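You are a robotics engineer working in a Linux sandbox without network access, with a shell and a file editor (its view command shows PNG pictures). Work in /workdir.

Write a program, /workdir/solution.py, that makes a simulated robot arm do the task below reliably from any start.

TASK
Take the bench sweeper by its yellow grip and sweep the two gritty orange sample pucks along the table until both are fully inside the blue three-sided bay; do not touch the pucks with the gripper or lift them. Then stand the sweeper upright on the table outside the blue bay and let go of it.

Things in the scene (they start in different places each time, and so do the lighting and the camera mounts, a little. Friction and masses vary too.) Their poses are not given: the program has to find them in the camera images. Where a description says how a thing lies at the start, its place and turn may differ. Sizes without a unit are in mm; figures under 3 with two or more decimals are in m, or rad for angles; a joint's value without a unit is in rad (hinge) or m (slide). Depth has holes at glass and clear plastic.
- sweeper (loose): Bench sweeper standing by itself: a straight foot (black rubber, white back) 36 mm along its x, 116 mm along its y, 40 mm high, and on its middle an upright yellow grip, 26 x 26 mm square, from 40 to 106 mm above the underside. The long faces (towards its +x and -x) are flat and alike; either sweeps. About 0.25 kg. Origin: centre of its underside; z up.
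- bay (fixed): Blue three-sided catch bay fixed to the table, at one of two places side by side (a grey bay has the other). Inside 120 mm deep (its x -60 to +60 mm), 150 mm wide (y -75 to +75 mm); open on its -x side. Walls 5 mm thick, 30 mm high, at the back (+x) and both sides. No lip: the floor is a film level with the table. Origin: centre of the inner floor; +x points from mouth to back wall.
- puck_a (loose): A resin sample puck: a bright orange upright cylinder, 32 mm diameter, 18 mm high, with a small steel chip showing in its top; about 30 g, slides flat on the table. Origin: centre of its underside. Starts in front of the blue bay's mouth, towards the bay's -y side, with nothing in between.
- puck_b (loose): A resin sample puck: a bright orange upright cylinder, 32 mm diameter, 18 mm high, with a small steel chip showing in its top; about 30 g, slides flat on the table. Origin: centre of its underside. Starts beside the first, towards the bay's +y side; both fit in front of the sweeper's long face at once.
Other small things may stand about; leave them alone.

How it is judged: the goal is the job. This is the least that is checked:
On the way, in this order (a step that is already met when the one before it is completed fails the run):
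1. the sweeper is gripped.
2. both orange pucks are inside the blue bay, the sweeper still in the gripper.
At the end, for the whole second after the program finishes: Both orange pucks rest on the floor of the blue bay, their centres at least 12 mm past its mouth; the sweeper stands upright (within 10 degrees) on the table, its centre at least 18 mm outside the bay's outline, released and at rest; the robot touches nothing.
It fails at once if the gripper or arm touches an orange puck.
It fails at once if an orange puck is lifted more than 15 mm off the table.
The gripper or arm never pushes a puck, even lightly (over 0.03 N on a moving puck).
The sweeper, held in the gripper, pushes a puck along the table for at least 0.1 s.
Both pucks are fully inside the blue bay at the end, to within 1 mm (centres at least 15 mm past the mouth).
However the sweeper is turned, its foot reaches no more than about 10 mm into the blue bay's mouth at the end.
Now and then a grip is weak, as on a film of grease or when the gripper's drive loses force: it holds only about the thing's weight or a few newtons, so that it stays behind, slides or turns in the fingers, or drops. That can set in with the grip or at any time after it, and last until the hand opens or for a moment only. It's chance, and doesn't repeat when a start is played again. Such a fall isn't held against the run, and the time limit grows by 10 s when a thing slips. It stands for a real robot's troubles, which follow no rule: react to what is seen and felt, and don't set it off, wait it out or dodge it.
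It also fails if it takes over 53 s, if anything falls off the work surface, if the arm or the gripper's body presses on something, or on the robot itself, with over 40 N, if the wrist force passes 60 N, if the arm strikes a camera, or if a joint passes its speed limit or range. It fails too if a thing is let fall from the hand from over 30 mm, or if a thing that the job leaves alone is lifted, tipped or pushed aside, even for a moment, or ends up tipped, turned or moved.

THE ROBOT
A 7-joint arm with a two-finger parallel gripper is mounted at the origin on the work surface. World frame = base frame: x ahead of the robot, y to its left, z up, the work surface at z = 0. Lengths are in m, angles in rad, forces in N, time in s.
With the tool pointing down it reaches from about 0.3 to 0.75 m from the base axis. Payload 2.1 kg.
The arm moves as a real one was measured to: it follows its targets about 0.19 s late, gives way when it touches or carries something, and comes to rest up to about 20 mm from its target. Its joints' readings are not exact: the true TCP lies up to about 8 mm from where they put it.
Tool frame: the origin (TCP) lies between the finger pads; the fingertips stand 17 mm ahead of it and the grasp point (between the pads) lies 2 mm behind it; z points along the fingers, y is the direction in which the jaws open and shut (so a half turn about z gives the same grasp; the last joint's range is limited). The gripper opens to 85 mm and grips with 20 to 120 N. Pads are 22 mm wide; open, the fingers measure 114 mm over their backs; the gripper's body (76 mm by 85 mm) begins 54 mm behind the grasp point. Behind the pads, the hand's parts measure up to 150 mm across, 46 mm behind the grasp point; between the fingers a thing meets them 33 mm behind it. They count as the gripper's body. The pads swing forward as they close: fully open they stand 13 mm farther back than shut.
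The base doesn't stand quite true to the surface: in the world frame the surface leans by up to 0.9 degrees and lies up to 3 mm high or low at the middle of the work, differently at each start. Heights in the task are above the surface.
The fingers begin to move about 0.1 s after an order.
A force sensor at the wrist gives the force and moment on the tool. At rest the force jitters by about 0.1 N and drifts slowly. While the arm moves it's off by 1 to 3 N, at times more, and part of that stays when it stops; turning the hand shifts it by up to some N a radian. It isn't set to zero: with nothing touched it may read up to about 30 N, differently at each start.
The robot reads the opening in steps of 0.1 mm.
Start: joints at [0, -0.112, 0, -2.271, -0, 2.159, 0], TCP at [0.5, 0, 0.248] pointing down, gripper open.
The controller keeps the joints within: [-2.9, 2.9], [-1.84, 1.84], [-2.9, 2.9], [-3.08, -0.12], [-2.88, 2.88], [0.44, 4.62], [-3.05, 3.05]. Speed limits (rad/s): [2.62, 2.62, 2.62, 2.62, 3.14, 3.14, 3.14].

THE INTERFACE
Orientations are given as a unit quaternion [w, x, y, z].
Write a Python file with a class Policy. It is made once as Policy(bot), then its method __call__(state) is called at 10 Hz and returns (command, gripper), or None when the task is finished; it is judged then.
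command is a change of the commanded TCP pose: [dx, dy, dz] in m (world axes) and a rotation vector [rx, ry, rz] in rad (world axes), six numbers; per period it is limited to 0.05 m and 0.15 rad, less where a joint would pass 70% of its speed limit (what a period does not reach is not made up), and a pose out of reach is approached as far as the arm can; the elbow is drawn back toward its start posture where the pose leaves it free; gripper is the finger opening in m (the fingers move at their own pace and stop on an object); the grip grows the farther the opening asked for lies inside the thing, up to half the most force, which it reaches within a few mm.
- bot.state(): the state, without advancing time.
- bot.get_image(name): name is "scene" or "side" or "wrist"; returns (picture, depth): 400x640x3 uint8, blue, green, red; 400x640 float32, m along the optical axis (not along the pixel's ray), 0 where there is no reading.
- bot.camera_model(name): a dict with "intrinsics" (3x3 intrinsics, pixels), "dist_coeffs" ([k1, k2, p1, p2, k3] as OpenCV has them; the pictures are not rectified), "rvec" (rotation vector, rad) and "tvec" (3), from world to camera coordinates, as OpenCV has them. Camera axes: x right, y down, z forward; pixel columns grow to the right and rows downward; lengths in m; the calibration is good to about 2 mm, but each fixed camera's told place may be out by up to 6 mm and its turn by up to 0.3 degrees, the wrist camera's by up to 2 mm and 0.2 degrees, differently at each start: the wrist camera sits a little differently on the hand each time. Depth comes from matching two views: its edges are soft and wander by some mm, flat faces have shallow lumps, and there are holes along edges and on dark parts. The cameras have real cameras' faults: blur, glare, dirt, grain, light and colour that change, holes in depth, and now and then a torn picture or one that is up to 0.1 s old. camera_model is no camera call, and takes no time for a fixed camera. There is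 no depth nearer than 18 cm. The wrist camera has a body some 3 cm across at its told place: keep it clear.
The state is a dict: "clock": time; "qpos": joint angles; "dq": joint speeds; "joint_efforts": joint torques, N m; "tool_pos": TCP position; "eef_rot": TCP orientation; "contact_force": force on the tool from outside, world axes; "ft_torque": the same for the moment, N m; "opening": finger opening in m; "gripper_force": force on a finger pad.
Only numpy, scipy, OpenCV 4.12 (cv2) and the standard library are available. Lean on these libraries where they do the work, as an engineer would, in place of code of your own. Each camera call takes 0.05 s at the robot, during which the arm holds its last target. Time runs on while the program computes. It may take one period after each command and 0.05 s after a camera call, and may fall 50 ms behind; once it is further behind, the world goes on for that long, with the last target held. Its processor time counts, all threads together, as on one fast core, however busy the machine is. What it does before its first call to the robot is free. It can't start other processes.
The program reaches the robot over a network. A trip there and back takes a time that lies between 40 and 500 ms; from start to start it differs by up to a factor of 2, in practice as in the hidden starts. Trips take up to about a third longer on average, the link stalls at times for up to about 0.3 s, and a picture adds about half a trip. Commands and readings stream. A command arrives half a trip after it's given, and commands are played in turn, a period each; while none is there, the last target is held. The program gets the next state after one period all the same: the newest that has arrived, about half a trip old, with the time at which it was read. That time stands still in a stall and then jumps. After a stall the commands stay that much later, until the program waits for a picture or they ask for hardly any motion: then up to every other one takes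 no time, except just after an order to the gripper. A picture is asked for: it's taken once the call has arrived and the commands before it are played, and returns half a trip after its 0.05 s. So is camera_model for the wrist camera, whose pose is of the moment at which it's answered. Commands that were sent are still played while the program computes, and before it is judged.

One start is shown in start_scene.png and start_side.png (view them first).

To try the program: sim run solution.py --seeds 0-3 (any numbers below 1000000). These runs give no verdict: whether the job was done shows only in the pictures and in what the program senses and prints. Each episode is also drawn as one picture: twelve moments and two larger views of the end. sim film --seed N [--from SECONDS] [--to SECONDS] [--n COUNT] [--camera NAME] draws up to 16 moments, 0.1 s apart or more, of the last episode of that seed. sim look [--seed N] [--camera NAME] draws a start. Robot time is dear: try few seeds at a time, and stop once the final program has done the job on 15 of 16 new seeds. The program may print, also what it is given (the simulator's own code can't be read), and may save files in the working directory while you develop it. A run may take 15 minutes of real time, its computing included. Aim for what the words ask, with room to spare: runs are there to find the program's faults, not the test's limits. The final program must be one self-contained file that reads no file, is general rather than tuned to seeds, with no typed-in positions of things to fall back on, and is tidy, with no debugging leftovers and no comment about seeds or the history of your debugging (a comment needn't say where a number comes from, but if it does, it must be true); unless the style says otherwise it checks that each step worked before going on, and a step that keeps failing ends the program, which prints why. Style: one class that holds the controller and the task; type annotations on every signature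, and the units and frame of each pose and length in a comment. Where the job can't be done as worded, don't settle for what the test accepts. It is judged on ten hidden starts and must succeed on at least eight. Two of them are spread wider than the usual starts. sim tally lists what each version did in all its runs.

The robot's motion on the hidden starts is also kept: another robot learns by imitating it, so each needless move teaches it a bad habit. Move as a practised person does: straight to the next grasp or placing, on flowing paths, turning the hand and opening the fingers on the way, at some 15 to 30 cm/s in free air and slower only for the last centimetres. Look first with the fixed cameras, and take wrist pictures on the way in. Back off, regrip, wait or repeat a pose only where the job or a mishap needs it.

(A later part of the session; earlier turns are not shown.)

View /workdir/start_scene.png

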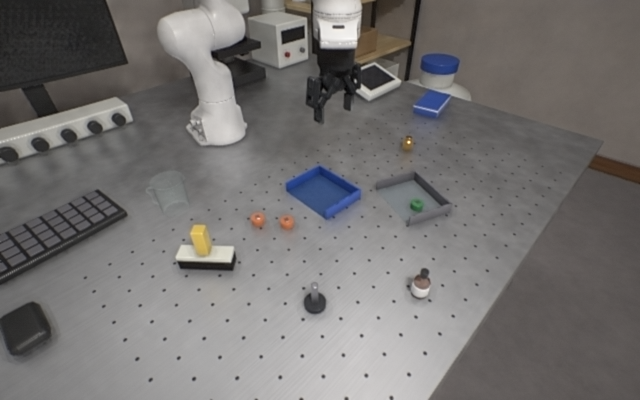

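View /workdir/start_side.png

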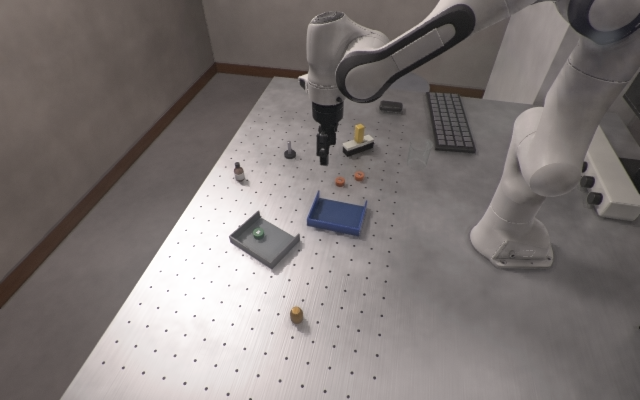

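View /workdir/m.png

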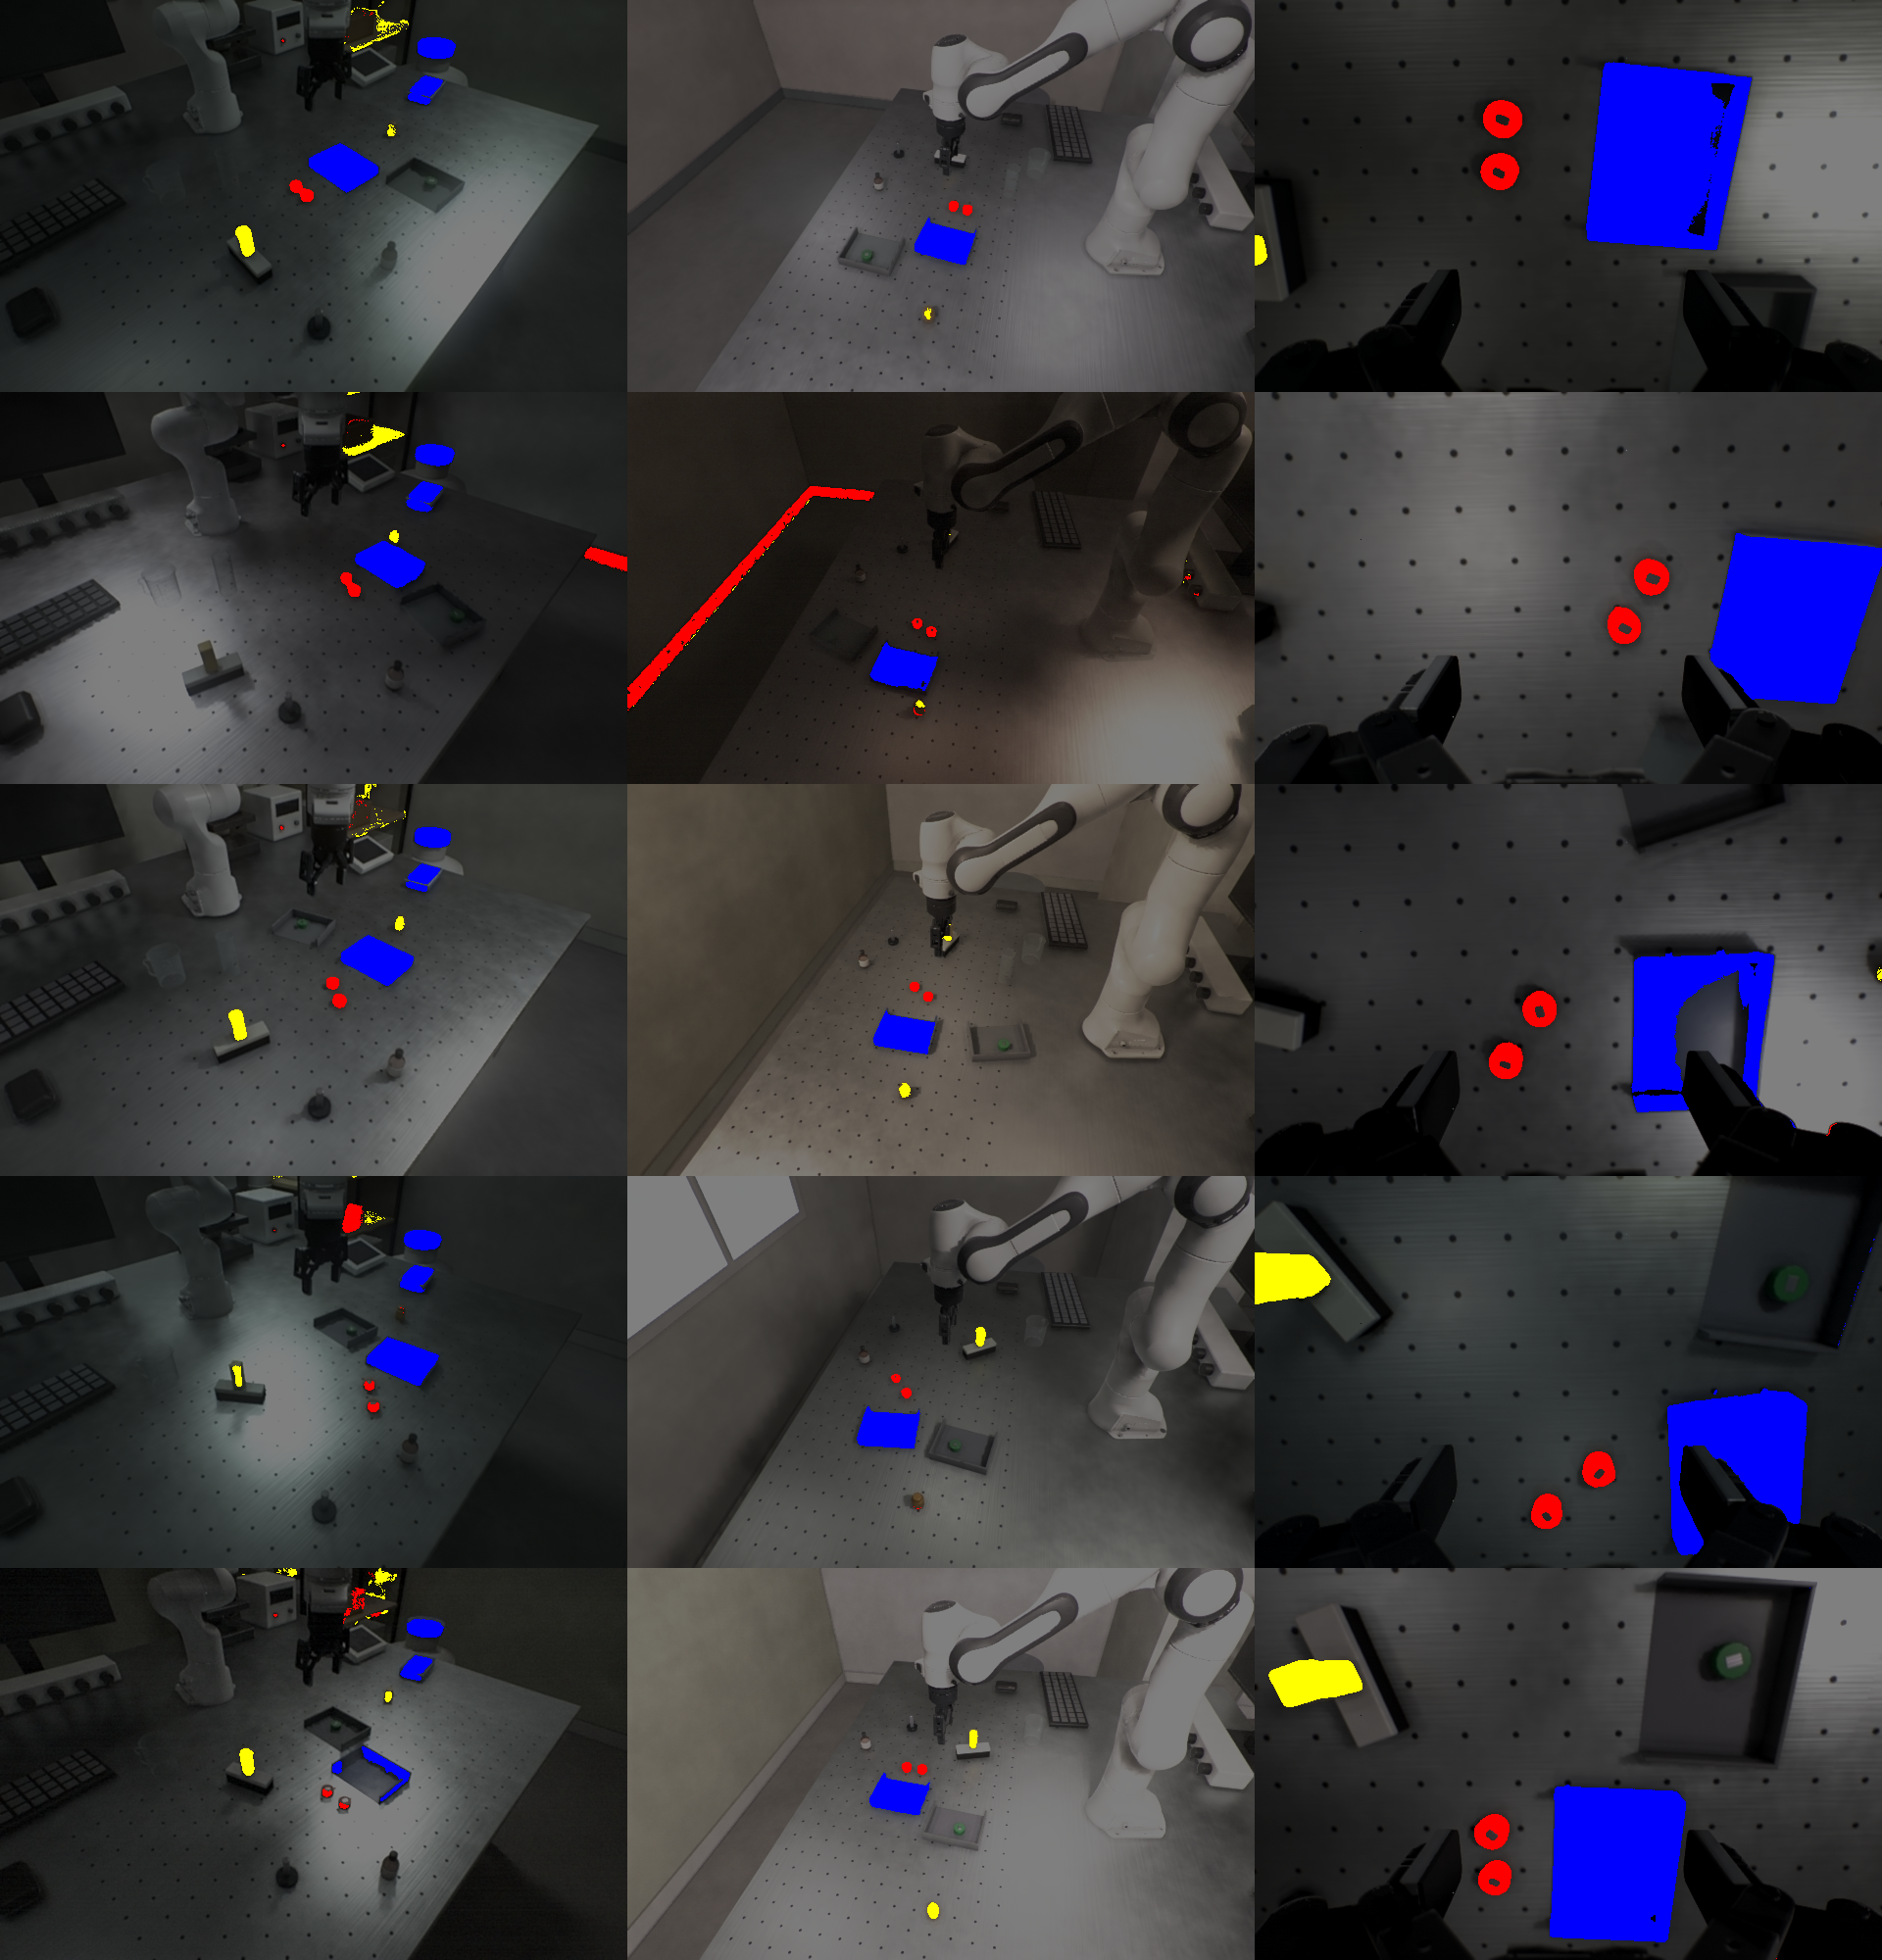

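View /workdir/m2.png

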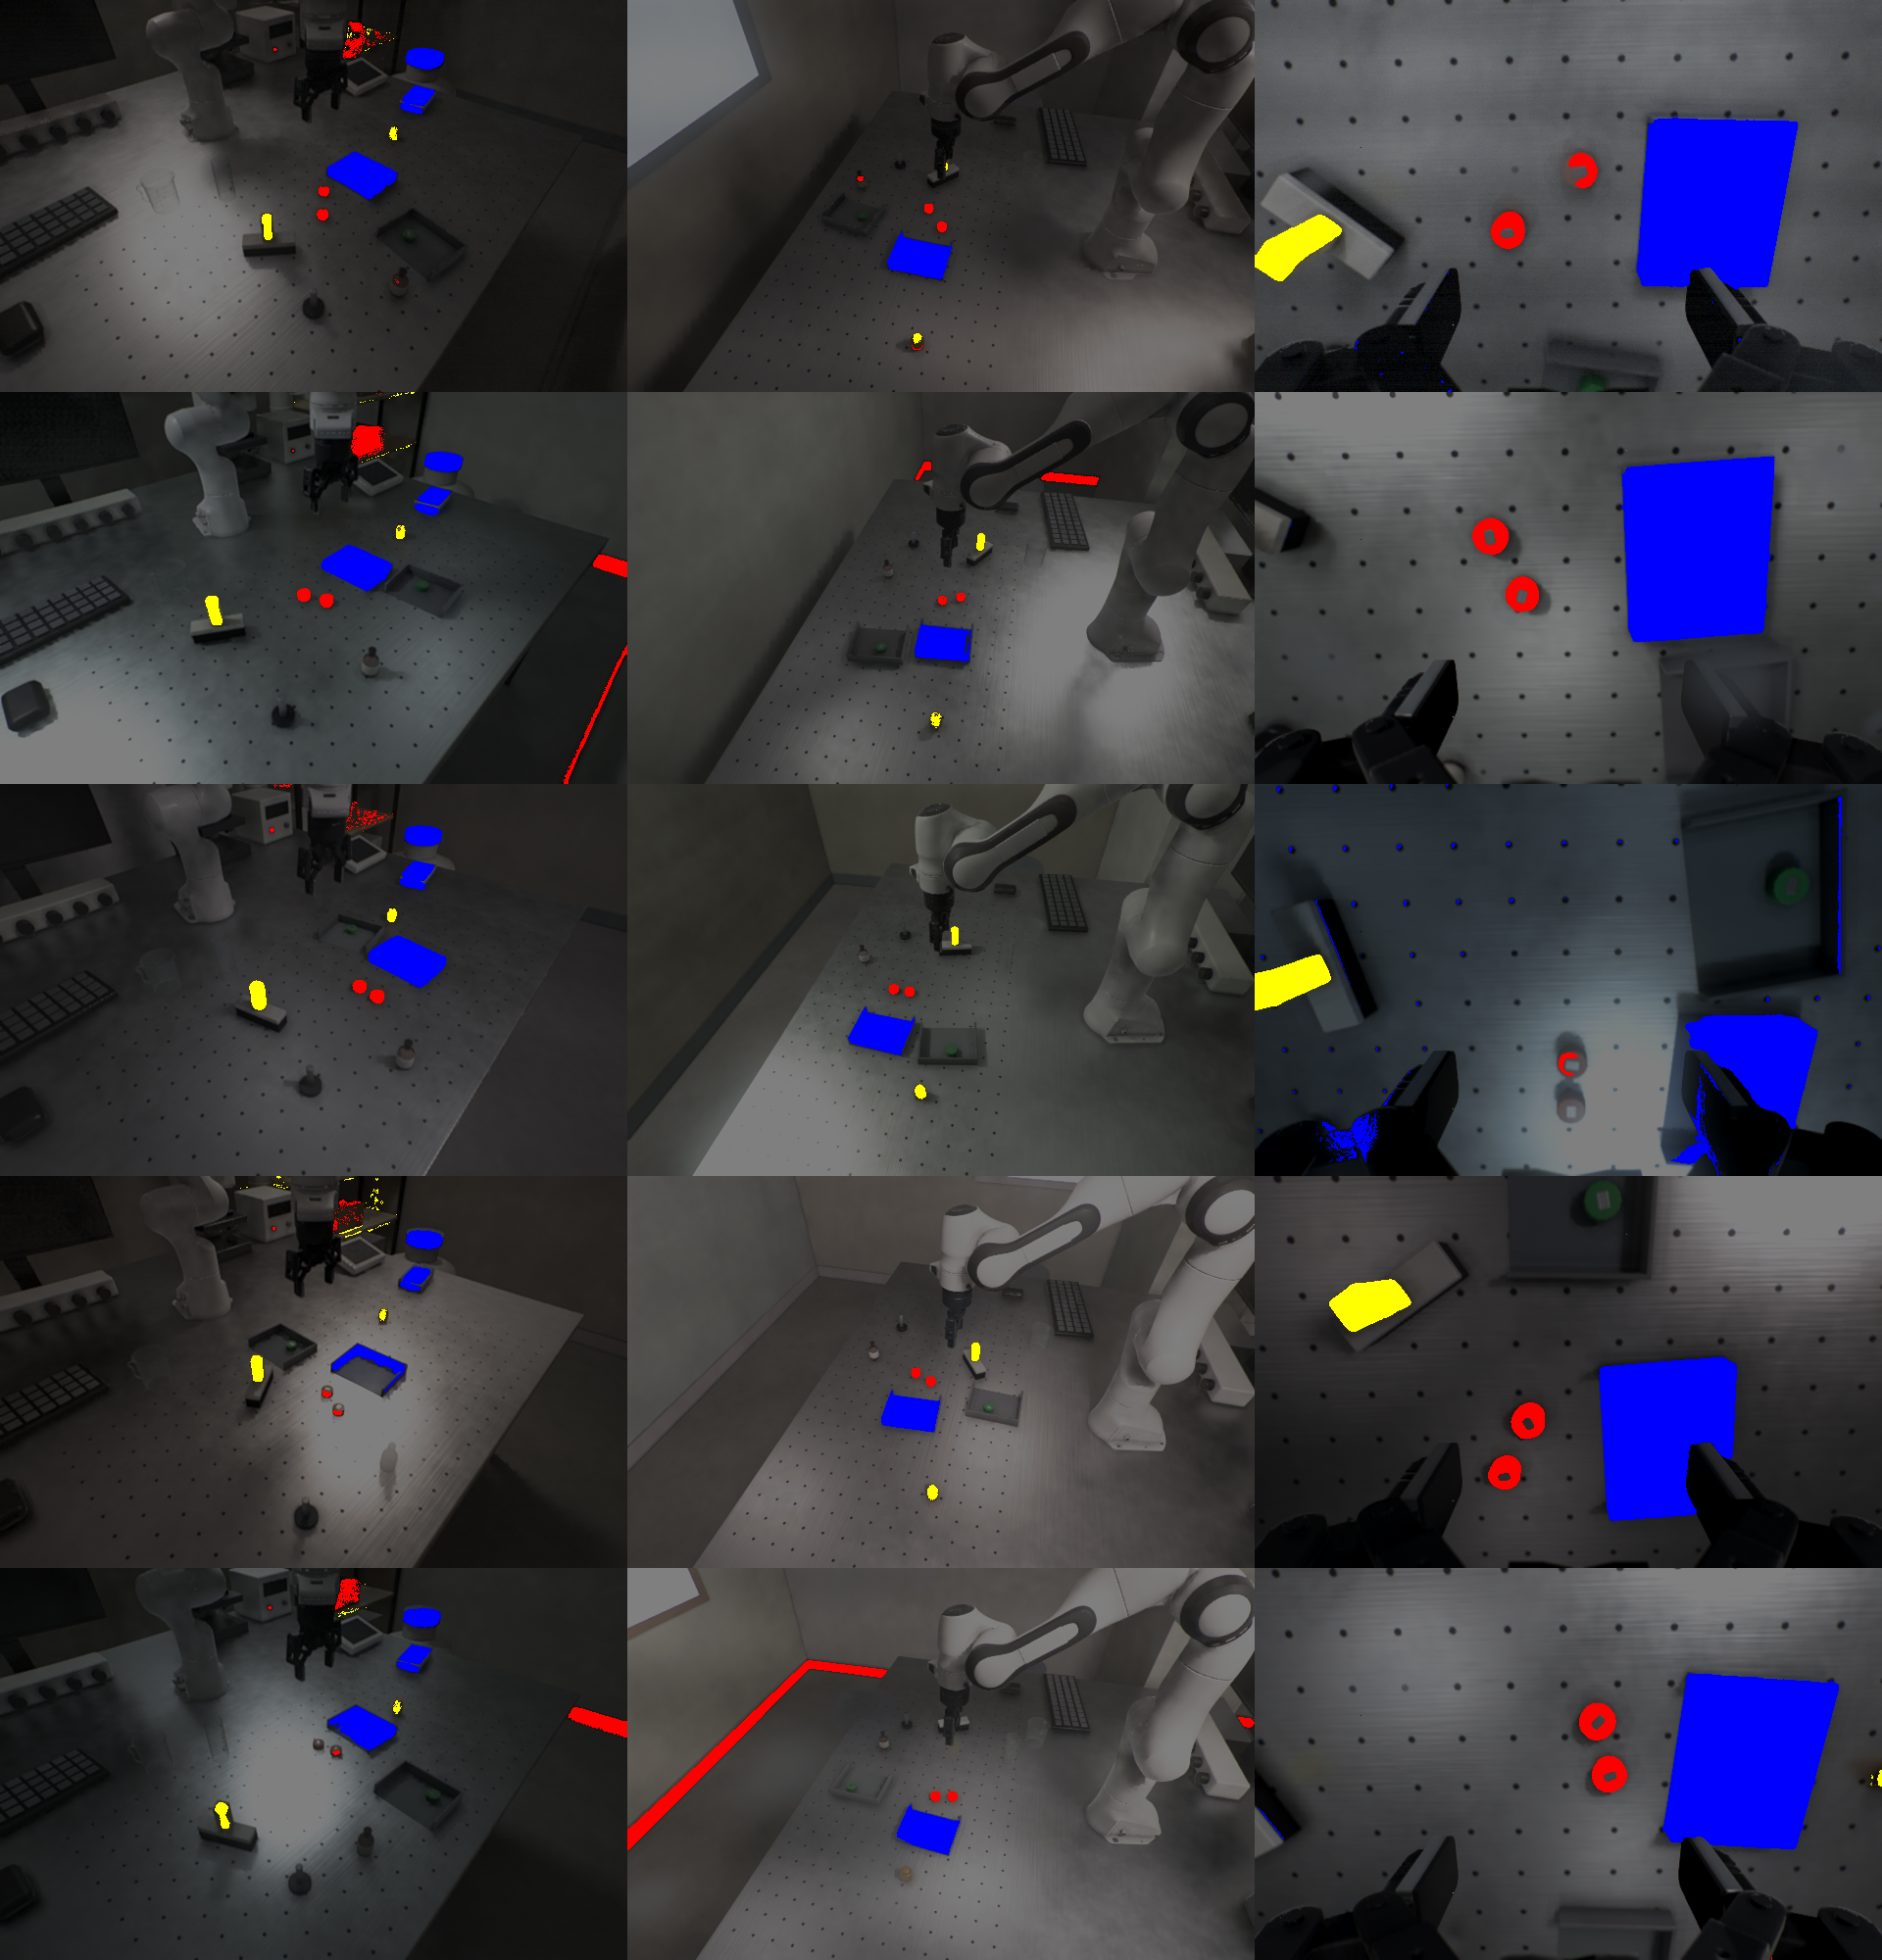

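```bash
cd /workdir; cat > solution.py <<'E'
"""Sweep two orange pucks into the blue bay with the bench sweeper, then stand the sweeper outside.

Units are m, rad, N and s throughout. Frames:
  world  the robot's base frame, as the joint readings and the camera models give it.
  bay    origin at the centre of the blue bay's floor, +x from its mouth to its back wall.
A "place" is (x, y, yaw) on the table. A "waypoint" is (x, y, height above the table, yaw).
The yaw of the hand is the heading of its x axis, and that of the sweeper the heading of its foot's
length: they are equal while the jaws hold the grip across the thin side of the foot.
"""
from __future__ import annotations

from types import SimpleNamespace
from typing import Any, Callable, Generator, Optional

import cv2
import numpy as np
from scipy.interpolate import BSpline
from scipy.optimize import least_squares
from scipy.spatial.transform import Rotation

Array = np.ndarray
View = SimpleNamespace  # one picture with its geometry, see Policy._view
Order = tuple[Array, float]  # change of the TCP pose (m, rad, world), finger opening (m)
Steps = Generator[Order, None, Any]  # an action that gives one order per period

PERIOD = 0.1  # s

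# Boxes are (length along the yaw, width, bottom, top), m above the table.
BAY_BOX = (0.125, 0.160, 0.0, 0.030)
GRIP_BOX = (0.026, 0.026, 0.040, 0.106)
BAY_BOX_SHIFT = 0.0025  # m, bay x of the centre of BAY_BOX
MOUTH = -0.060  # m, bay x
BAY_HALF_WIDTH = 0.075  # m, inside
FOOT_HALF_LENGTH, FOOT_HALF_WIDTH = 0.058, 0.018  # m
PUCK_RADIUS, PUCK_HEIGHT = 0.016, 0.018  # m

HUES = {"blue": (200, 255), "yellow": (36, 75), "orange": (-12, 30)}  # degrees

HOVER_HEIGHT = 0.150  # m, TCP above the table
GRASP_HEIGHT = 0.084  # m, TCP above the table
CARRY_HEIGHT = 0.050  # m, the sweeper's underside above the table
SWEEP_HEIGHT = 0.005  # m, the sweeper's underside above the table
RUN_UP = 0.035  # m, from the sweeper's face to the nearer puck where it comes down
PUCK_GOAL = MOUTH + 0.045  # m, bay x of the pucks' centres
PARK = MOUTH - 0.045  # m, bay x of the sweeper's centre

FAST, SLOW = 0.27, 0.11  # m/s, in free air and near things
ACCELERATION = 0.7  # m/s^2
TURN_ARM = 0.21  # m of path that one rad of yaw counts as
OPEN, AJAR, SHUT = 0.085, 0.056, 0.0  # m, finger openings
HAND_DOWN = Rotation.from_rotvec([np.pi, 0.0, 0.0])  # tool to world at zero yaw
ATTEMPTS = 5


class Policy:
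    """Perception, arm control and the order of the work."""

    def __init__(self, bot: Any) -> None:
        self.bot = bot
        self.state: dict[str, Any] = bot.state()
        self.cameras: dict[str, SimpleNamespace] = {}
        self.table = np.zeros(3)  # z = table @ (x, y, 1), m, world
        self.bay = np.zeros(3)  # place, world
        self.pucks = np.zeros((2, 2))  # centres (x, y), m, bay
        self.sweeper = np.zeros(3)  # place, world, where it was last seen standing
        self.steps = self._job()

    def __call__(self, state: dict[str, Any]) -> Optional[Order]:
        self.state = state
        try:
            return next(self.steps, None)
        except RuntimeError as reason:
            print(f"Giving up: {reason}")
            return None

    # ---------------------------------------------------------------- geometry

    @staticmethod
    def _turn(yaw: float) -> Array:
        """2x2 rotation by yaw (rad)."""
        return np.array([[np.cos(yaw), -np.sin(yaw)], [np.sin(yaw), np.cos(yaw)]])

    @staticmethod
    def _nearest_yaw(yaw: float, near: float) -> float:
        """yaw plus the whole number of half turns that brings it closest to near (rad)."""
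        return yaw - np.pi * np.round((yaw - near) / np.pi)

    def _into(self, place: Array, points: Array) -> Array:
        """World points (..., 2), m, in the frame of a place."""
        return (points - place[:2]) @ self._turn(place[2])

    def _out_of(self, place: Array, points: Array) -> Array:
        """Points (..., 2), m, in the frame of a place, in the world."""
        return points @ self._turn(place[2]).T + place[:2]

    # -------------------------------------------------------------- perception

    def _calibrate(self) -> None:
        """Read the camera models. The arm must be at rest."""
        for name in ("scene", "side", "wrist"):
            model = self.bot.camera_model(name)
            matrix, distortion = np.array(model["intrinsics"]), np.array(model["dist_coeffs"])
            rotation = Rotation.from_rotvec(np.ravel(model["rvec"])).inv()  # camera to world
            origin = -rotation.apply(np.ravel(model["tvec"]))  # m, world
            if name == "wrist":  # kept in the tool frame
                to_tool = Rotation.from_quat(self.state["eef_rot"], scalar_first=True).inv()
                rotation, origin = to_tool * rotation, to_tool.apply(origin - self.state["tool_pos"])
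            grid = np.stack(np.meshgrid(np.arange(1.5, 640, 4), np.arange(1.5, 400, 4)), -1)
            rays = cv2.undistortPoints(grid.reshape(-1, 1, 2), matrix, distortion)
            rays = cv2.resize(rays.reshape(grid.shape).astype(np.float32), (640, 400))
            self.cameras[name] = SimpleNamespace(
                matrix=matrix, distortion=distortion, rotation=rotation, origin=origin,
                rays=np.dstack([rays, np.ones((400, 640), np.float32)]))

    def _view(self, name: str) -> View:
        """Take a picture and work out its geometry.

        points: (400, 640, 3), m, world. table: the surface as this picture has it, like self.table.
        height: m above that surface, NaN without depth or out of the arm's reach.
        hue (degrees) and saturation are balanced so that the table is grey.
        """
        picture, depth = self.bot.get_image(name)
        self.state = self.bot.state()
        camera = self.cameras[name]
        rotation, origin = camera.rotation, camera.origin
        if name == "wrist":
            tool = Rotation.from_quat(self.state["eef_rot"], scalar_first=True)
            rotation, origin = tool * rotation, tool.apply(origin) + self.state["tool_pos"]
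        to_world = np.c_[rotation.as_matrix(), origin]
        points = cv2.transform(camera.rays * depth[..., None], to_world)
        reach = np.hypot(points[..., 0], points[..., 1])
        valid = (depth > 0) & (reach > 0.25) & (reach < 0.85) & (points[..., 0] > 0.15)

        some = valid[::5, ::5]
        samples, colours = points[::5, ::5][some], picture[::5, ::5][some].astype(np.float32)
        basis = np.c_[samples[:, :2], np.ones(len(samples))]
        table, flat = self.table, np.zeros(len(samples), bool)
        for tolerance in (0.03, 0.012, 0.006, 0.004):  # m
            flat = np.abs(samples[:, 2] - basis @ table) < tolerance
            if flat.sum() > 100:
                table = np.linalg.lstsq(basis[flat], samples[flat, 2], rcond=None)[0]
        height = cv2.transform(points, np.array([[-table[0], -table[1], 1.0, -table[2]]]))

        grey = colours[flat & (colours.max(1) < 245) & (colours.min(1) > 15)]
        grey = grey[np.ptp(grey, axis=1) < 0.45 * grey.max(1)]
        tint = np.median(grey / grey.mean(1, keepdims=True), 0) if len(grey) > 30 else np.ones(3)
        balanced = cv2.transform(cv2.GaussianBlur(picture, (3, 3), 0).astype(np.float32), np.diag(1 / tint))
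        hue, saturation, value = cv2.split(cv2.cvtColor(balanced, cv2.COLOR_BGR2HSV))
        return View(name=name, camera=camera, rotation=rotation.as_matrix(), origin=origin, points=points,
                    table=table, height=np.where(valid, height, np.nan), hue=hue,
                    saturation=saturation * value / (value + 20))  # damped in the dark, where it is noise

    @staticmethod
    def _colour(view: View, colour: str) -> Array:
        """The saturation of each pixel that has this colour's hue, 0 elsewhere."""
        low, high = HUES[colour]
        return view.saturation * (((view.hue > low) & (view.hue < high)) | (view.hue > low + 360))

    def _outline(self, view: View, box: tuple[float, ...], place: Array) -> Array:
        """Convex outline (pixels, counter-clockwise) of a box that stands at a place (world)."""
        corners = np.array([[x, y, z] for x in (-box[0] / 2, box[0] / 2)
                            for y in (-box[1] / 2, box[1] / 2) for z in box[2:]])
        corners[:, :2] = self._out_of(place, corners[:, :2]) - np.outer(corners[:, 2], view.table[:2])
        corners[:, 2] += corners[:, :2] @ view.table[:2] + view.table[2]
        seen = (corners - view.origin) @ view.rotation
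        seen[:, 2] = np.maximum(seen[:, 2], 0.02)
        seen[:, :2] = np.clip(seen[:, :2], -1.2 * seen[:, 2:], 1.2 * seen[:, 2:])  # range of the lens model
        pixels = cv2.projectPoints(seen, np.zeros(3), np.zeros(3), view.camera.matrix, view.camera.distortion)[0]
        return pixels[cv2.convexHull(pixels.astype(np.float32), returnPoints=False).ravel(), 0]

    def _patch(self, view: View, colour: str, outline: Array, slack: int) -> Optional[Array]:
        """Convex hull (pixels) of the patch of a colour within slack pixels of an outline."""
        region = np.zeros(view.hue.shape, np.uint8)
        cv2.fillConvexPoly(region, outline.astype(np.int32), 1)
        cv2.polylines(region, [outline.astype(np.int32)], True, 1, 2 * slack)
        strength = self._colour(view, colour) * region
        tinted = strength[strength > 0.12]
        if len(tinted) < 30:
            return None
        mask = (strength > max(0.1, 0.55 * np.median(tinted))).astype(np.uint8)
        mask = cv2.morphologyEx(mask, cv2.MORPH_OPEN, np.ones((2, 2), np.uint8), anchor=(0, 0))
        pieces = cv2.findContours(mask, cv2.RETR_EXTERNAL, cv2.CHAIN_APPROX_SIMPLE, offset=(1, 1))[0]
        areas = np.array([cv2.contourArea(piece) for piece in pieces])
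        if len(pieces) == 0 or areas.max() < 20:
            return None
        large = [piece for piece, area in zip(pieces, areas) if area > 0.1 * areas.max()]
        return cv2.convexHull(np.vstack(large))[:, 0].astype(float)

    def _fit_box(self, view: View, colour: str, box: tuple[float, ...], guess: Array,
                 slack: float) -> Optional[Array]:
        """Place (world) at which a box matches its coloured patch, within about slack (m) of a guess."""
        distance = np.linalg.norm(np.r_[guess[:2], box[3]] - view.origin)  # m
        pixel = distance / view.camera.matrix[0, 0]  # m
        hull = self._patch(view, colour, self._outline(view, box, guess), int(slack / pixel))
        if hull is None:
            return None
        ring = np.vstack([hull, hull[:1]])
        along = np.r_[0, np.cumsum(np.linalg.norm(np.diff(ring, axis=0), axis=1))]
        marks = np.linspace(0, along[-1], 100, endpoint=False)
        rim = np.c_[np.interp(marks, along, ring[:, 0]), np.interp(marks, along, ring[:, 1])]
        rim = rim[((rim > 4) & (rim < (635, 395))).all(1)]
        if len(rim) < 30:
            return None

        def misfit(change: Array) -> Array:
            """Pixels by which the rim lies outside; change is (x mm, y mm, yaw degrees, blur pixels)."""
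            outline = self._outline(view, box, guess + change[:3] * (1e-3, 1e-3, np.pi / 180))
            edges = np.roll(outline, -1, 0) - outline
            normals = edges[:, ::-1] * (1, -1) / (np.linalg.norm(edges, axis=1, keepdims=True) + 1e-9)
            outside = (rim @ normals.T - (outline * normals).sum(1)).max(1)
            return np.r_[outside - change[3], change * (0.1, 0.1, 0.1, 2.0)]

        change = np.zeros(4)
        for loss, scale in (("soft_l1", 2.0), ("cauchy", 1.0)):
            fit = least_squares(misfit, change, loss=loss, f_scale=scale, max_nfev=12, ftol=1e-3)
            change = fit.x
        view.support = np.mean(np.abs(fit.fun[:-4]) < 2.0)
        if view.support < 0.5:
            return None
        return guess + change[:3] * (1e-3, 1e-3, np.pi / 180)

    def _fit_bay(self, view: View, guess: Array, slack: float) -> Optional[Array]:
        """Place (world) of the bay as one picture has it, within about slack (m) of a guess."""
        centre = np.r_[self._out_of(guess, np.array([BAY_BOX_SHIFT, 0.0])), guess[2]]
        fit = self._fit_box(view, "blue", BAY_BOX, centre, slack)
        return None if fit is None else np.r_[self._out_of(fit, np.array([-BAY_BOX_SHIFT, 0.0])), fit[2]]

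    def _cloud(self, views: list[View], colour: Optional[str], low: float, high: float) -> Array:
        """Points (x, y, height), m, world, between two heights (m), of one colour or of any."""
        clouds = []
        for view in views:
            chosen = (view.height > low) & (view.height < high)
            if colour is not None:
                chosen &= self._colour(view, colour) > (0.25 if colour == "blue" else 0.12)
            cloud = np.c_[view.points[chosen][:, :2], view.height[chosen]]
            clouds.append(cloud[::8] if view.name == "wrist" else cloud)  # alike in density
        return np.vstack(clouds)

    def _find_bay(self, views: list[View]) -> Optional[Array]:
        """Rough place (world) of the hollow blue thing of the bay's size."""
        cell = 0.005  # m
        cloud = self._cloud(views, "blue", -0.012, 0.04)
        cells = ((cloud[:, :2] + 1.0) / cell).astype(int)
        grid = np.zeros((400, 400), np.uint8)
        grid[cells[:, 0], cells[:, 1]] = 1
        grid = cv2.morphologyEx(grid, cv2.MORPH_CLOSE, np.ones((3, 3), np.uint8))
        count, labels = cv2.connectedComponents(cv2.morphologyEx(grid, cv2.MORPH_OPEN, np.ones((3, 3), np.uint8)))
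        best, least = None, 0.08
        for label in range(1, count):
            part = cloud[labels[cells[:, 0], cells[:, 1]] == label]
            walls = part[part[:, 2] > 0.014, :2]
            if len(walls) < 10:
                continue
            centre, size, angle = cv2.minAreaRect(part[:, :2].astype(np.float32))
            mismatch = np.abs(np.sort(size) - BAY_BOX[:2]).sum() + 3 * abs(np.percentile(part[:, 2], 25))
            if mismatch < least:
                place = np.r_[centre, np.radians(angle) + (np.pi / 2 if size[0] > size[1] else 0.0)]
                inner = self._into(place, walls)
                if np.sum(np.sign(inner[np.abs(inner[:, 1]) < 0.055, 0])) < 0:  # the back wall is at +x
                    place[2] += np.pi
                best, least = place, mismatch
        return best

    def _find_pucks(self, views: list[View], bays: list[Array]) -> Optional[Array]:
        """Centres (2, 2), m, bay, of the pucks. bays: the bay's place (world) as each view has it."""
        cell, corner, size = 0.002, np.array([-0.36, -0.15]), (215, 150)  # plan of the table: m, m (bay), cells
        plan = np.zeros(size[::-1], np.float32)
        for view, bay in zip(views, bays):
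            flat = self._out_of(bay, corner + cell * np.array([[1, 0], [0, 1], [0, 0]]))
            level = flat @ view.table[:2] + view.table[2] + 0.65 * PUCK_HEIGHT
            seen = (np.c_[flat, level] - view.origin) @ view.rotation
            homography = np.c_[seen[0] - seen[2], seen[1] - seen[2], seen[2]]
            maps = cv2.initUndistortRectifyMap(view.camera.matrix, view.camera.distortion,
                                               np.linalg.inv(homography), np.eye(3), size, cv2.CV_32FC1)
            orange = np.clip(self._colour(view, "orange") * 3 - 0.3, 0, 1) * ~(view.height > 0.03)
            plan += cv2.remap(orange, *maps, cv2.INTER_LINEAR)
        disc = cv2.getStructuringElement(cv2.MORPH_ELLIPSE, (17, 17)).astype(np.float32)
        match = cv2.GaussianBlur(cv2.filter2D(plan, -1, disc / disc.sum()), (0, 0), 1.0)
        centres = []
        self.scores = []
        for _ in range(2):
            _, score, _, peak = cv2.minMaxLoc(match)
            self.scores.append(score)
            if score < 0.35:
                return None
            centres.append(corner + cell * np.array(peak))
            cv2.circle(match, peak, int(1.8 * PUCK_RADIUS / cell), 0.0, -1)
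        return np.array(centres)

    def _find_sweeper(self, views: list[View]) -> Optional[Array]:
        """Place (world) of the sweeper, if it stands upright."""
        grip = self._cloud(views, "yellow", 0.06, 0.115)[:, :2]
        if len(grip) < 15:
            return None
        seeds = grip[::len(grip) // 60 + 1]
        near = np.linalg.norm(grip - seeds[:, None], axis=2) < 0.03
        grip = grip[near[near.sum(1).argmax()]]
        if len(grip) < 15:
            return None
        centre = np.percentile(grip, (5, 95), axis=0).mean(0)
        foot = self._cloud(views, None, 0.03, 0.05)[:, :2]
        foot = foot[np.linalg.norm(foot - centre, axis=1) < FOOT_HALF_LENGTH + 0.012] - centre
        yaws = np.radians(np.arange(0, 180, 3))
        across = np.abs(foot @ np.array([-np.sin(yaws), np.cos(yaws)]))
        place = np.r_[centre, yaws[np.exp(-(across / FOOT_HALF_WIDTH) ** 2).sum(0).argmax()]]
        return place
E
cat > off.py <<'E'
import pickle,glob,time,numpy as np,cv2,solution as S
np.set_printoptions(precision=1,suppress=True,linewidth=200)
S.Policy._job=lambda s:None
class Bot:
    def __init__(s,d): s.d=d
    def state(s): return s.d['st']
    def get_image(s,n): return s.d[n][0]
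    def camera_model(s,n): return s.d[n][1]
U=np.array([1e3,1e3,57.3]);rows=[]
for f in sorted(glob.glob('data/p_*')):
    d=pickle.load(open(f,'rb'));p=S.Policy(Bot(d));t0=time.process_time()
    p._calibrate();t1=time.process_time();V=[p._view(n) for n in ('scene','side','wrist')];t2=time.process_time()
    b=p._find_bay(V);B=[p._fit_bay(v,b,.02) for v in V];t3=time.process_time()
    print('bay',b*U,[None if x is None else (x-b)*U for x in B],[round(getattr(v,'support',0),2) for v in V])
    B=[b if x is None else x for x in B]
    pk=p._find_pucks(V,B);sc=p.scores;sw=p._find_sweeper(V);t4=time.process_time()
    g=p._fit_box(V[0],'yellow',S.GRIP_BOX,sw,.02)
    print('  pucks',pk.ravel()*1e3,np.round(sc,2).tolist(),'sw',sw*U,None if g is None else (g-sw)*U,'inbay',p._into(b,sw[:2])*1e3,'tab',*[np.r_[v.table[:2]*57.3,v.table@[.5,0,1]*1e3] for v in V],np.diff([t0,t1,t2,t3,t4])*1e3)
    r=[]
    for v,bb in zip(V,B):
        im=d[v.name][0][0].copy()
        for box,pl in [(S.BAY_BOX,bb),(S.GRIP_BOX,sw),((.116,.036,0,.04),sw)]+[((.028,.028,0,.018),np.r_[p._out_of(bb,q),0]) for q in pk]:
            cv2.polylines(im,[(p._outline(v,box,pl)*16).astype('i4')],True,(0,255,0),1,shift=4)
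        r.append(im)
    rows.append(np.hstack(r))
cv2.imwrite('m.png',np.vstack(rows[1:5]))
E
python3 off.py
```

View /workdir/m.png

```text
bay [484.4  93.1  85.1] [array([ 1.4, -4.7, -0.7]), array([11.9,  1.1, -1. ]), array([ 7.5, -9.4, -0. ])] [np.float64(1.0), np.float64(1.0), np.float64(0.95)]
  pucks [-148.  -24. -148.   24.] [2.66, 2.63] sw [ 561.2 -296.8    3. ] [-3.8  5.  -7.6] inbay [-381.9 -109.6] tab [ 0.1  0.8 -1. ] [ 0.4  0.7 -2.9] [0.6 0.4 2.2] [19.5 39.7 43.5 11.9]
bay [556.7 226.   84.1] [array([  2.4, -14.3,   0.3]), array([  2. , -11.4,  -1.3]), array([  4.9, -13.3,   0.8])] [np.float64(0.97), np.float64(0.82), np.float64(0.9)]
  pucks [-158.  -22. -138.   30.] [2.29, 2.21] sw [ 541.7 -357.7   72. ] [-4.3  1.7 -1. ] inbay [-582.1  -45.4] tab [-0.8 -0.2  8.8] [-0.7 -0.  -2. ] [ 0.  -0.5  4.3] [14.5 38.7 43.7 11.2]
bay [575.4 136.9  91.3] [array([ 4.2, -9.5,  0.7]), array([ 5.9, -1.7,  0.4]), array([  6.1, -11.5,   0.4])] [np.float64(1.0), np.float64(0.91), np.float64(0.86)]
  pucks [-192.  -26. -154.   30.] [2.6, 2.55] sw [ 551.6 -311.9   72. ] [-2.2  3.   3.2] inbay [-448.2   34.1] tab [ 0.9  0.2 -5.9] [ 0.9 -0.1  2.3] [ 1.4 -0.1  1. ] [13.9 36.3 40.1 10.9]
bay [642.5 181.1  95.6] [array([ -1.2, -12.5,   1. ]), array([-2.7, -7.5,  0.2]), array([ -2.8, -11.1,   1.3])] [np.float64(1.0), np.float64(1.0), np.float64(0.84)]
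  pucks [-138.   24. -198.  -22.] [2.2, 2.08] sw [ 434.1 -211.6   36. ] [-1.8 -2.6  6.6] inbay [-370.4  245.9] tab [-0.7  0.  -1.2] [-0.9 -0.1 -1.1] [-0.2 -0.4  3.2] [12.5 29.3 41.7 12.8]
bay [639.9  49.3  86.9] [array([-3.6, -8. ,  1.5]), array([-3.6,  3.4, -0.5]), array([-3.1, -6.2,  0.9])] [np.float64(1.0), np.float64(1.0), np.float64(1.0)]
  pucks [-124.   30. -122.  -24.] [2.2, 2.05] sw [ 444.7 -188.9   18. ] [-3.9 -1.4 11. ] inbay [-248.5  181.8] tab [-0.1  0.6  0.6] [0.  0.9 1.5] [0.4 0.5 2.3] [13.1 29.3 37.3 13.3]
bay [537.  138.4  88.5] [array([-2.1, -5.2, -0.1]), array([-2.8,  0.6, -1.3]), array([-2.2, -6.1,  0.6])] [np.float64(1.0), np.float64(1.0), np.float64(0.99)]
  pucks [-192.  -32. -122.   30.] [2.21, 1.96] sw [ 549.6 -220.    48. ] [-1.7 -0.4 -1.2] inbay [-357.9  -21.9] tab [-0.5  0.3  6.2] [-0.4  0.1  2.8] [-0.1 -0.2  6.3] [13.5 32.3 39.1 12.5]
bay [493.9 126.   92.5] [array([-0.2, -9.2,  2.1]), array([-7.8, -8.3, -1.8]), array([ -1.4, -11.6,   2.4])] [np.float64(1.0), np.float64(0.81), np.float64(0.99)]
  pucks [-164.  -30. -188.   26.] [2.18, 2.1] sw [ 442.7 -304.3   60. ] [-1.8  3.8 -3.7] inbay [-427.7   69.6] tab [-0.1 -0.2 -5.4] [-0.5 -0.2 -0.8] [ 0.2 -0.2  3.4] [13.2 27.8 44.3 12.1]
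bay [635.  176.4  87.3] [array([12.1, -9.8, -1. ]), array([14.1, -4.1, -1.5]), array([10.3, -7.6,  0.8])] [np.float64(1.0), np.float64(1.0), np.float64(0.75)]
  pucks [-166.   24. -164.  -28.] [2.14, 2.01] sw [ 506.7 -221.1   15. ] [-3.2  0.9 -0.2] inbay [-403.1  109.3] tab [0.2 0.8 6.9] [0.3 0.7 1.9] [0.9 0.5 6.1] [12.9 30.4 45.7 14.5]
bay [604.1 103.7  93.3] [array([-8.4, -2.7,  1. ]), array([-1.5,  2.5,  1. ]), array([-2.8, -7.9,  1. ])] [np.float64(1.0), np.float64(0.9), np.float64(0.88)]
  pucks [-136.   32. -166.  -24.] [1.92, 1.87] sw [ 453.8 -145.   123. ] [-7.9  0.7  3.4] inbay [-239.6  164.6] tab [-0.5 -0.   0.4] [ -0.7  -0.1 -10.5] [-0.3 -0.6  2.1] [12.1 33.3 46.1 13.8]
bay [531.  174.7  85.8] [array([ 0.6, -0.9, -1. ]), array([-9.3,  2.7, -0.9]), array([ -5.2, -10.5,   0.5])] [np.float64(1.0), np.float64(1.0), np.float64(1.0)]
  pucks [-124.  -22. -140.   30.] [2.0, 1.84] sw [ 558.6 -317.3   30. ] [-5.1  2.7 10.5] inbay [-488.6  -63.7] tab [-0.4  0.5  4.1] [-0.7  0.5 -1.7] [-0.1 -0.1  4.3] [13.  32.7 42.  11.4]
bay [427.6  43.5  82.7] [array([  0.6, -15.1,   1. ]), array([10.7, -5.4, -1.4]), array([  8.5, -13.5,   1.5])] [np.float64(0.96), np.float64(0.97), np.float64(1.0)]
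  pucks [-152.  -28. -180.   20.] [2.37, 2.36] sw [ 574.8 -238.6  117. ] [-5.9 -2.1 14.6] inbay [-260.9 -182.1] tab [ 0.2 -0.3 -5. ] [ 0.3 -0.2 -0. ] [ 0.8 -0.4  0. ] [13.8 29.3 39.3 11.5]
```

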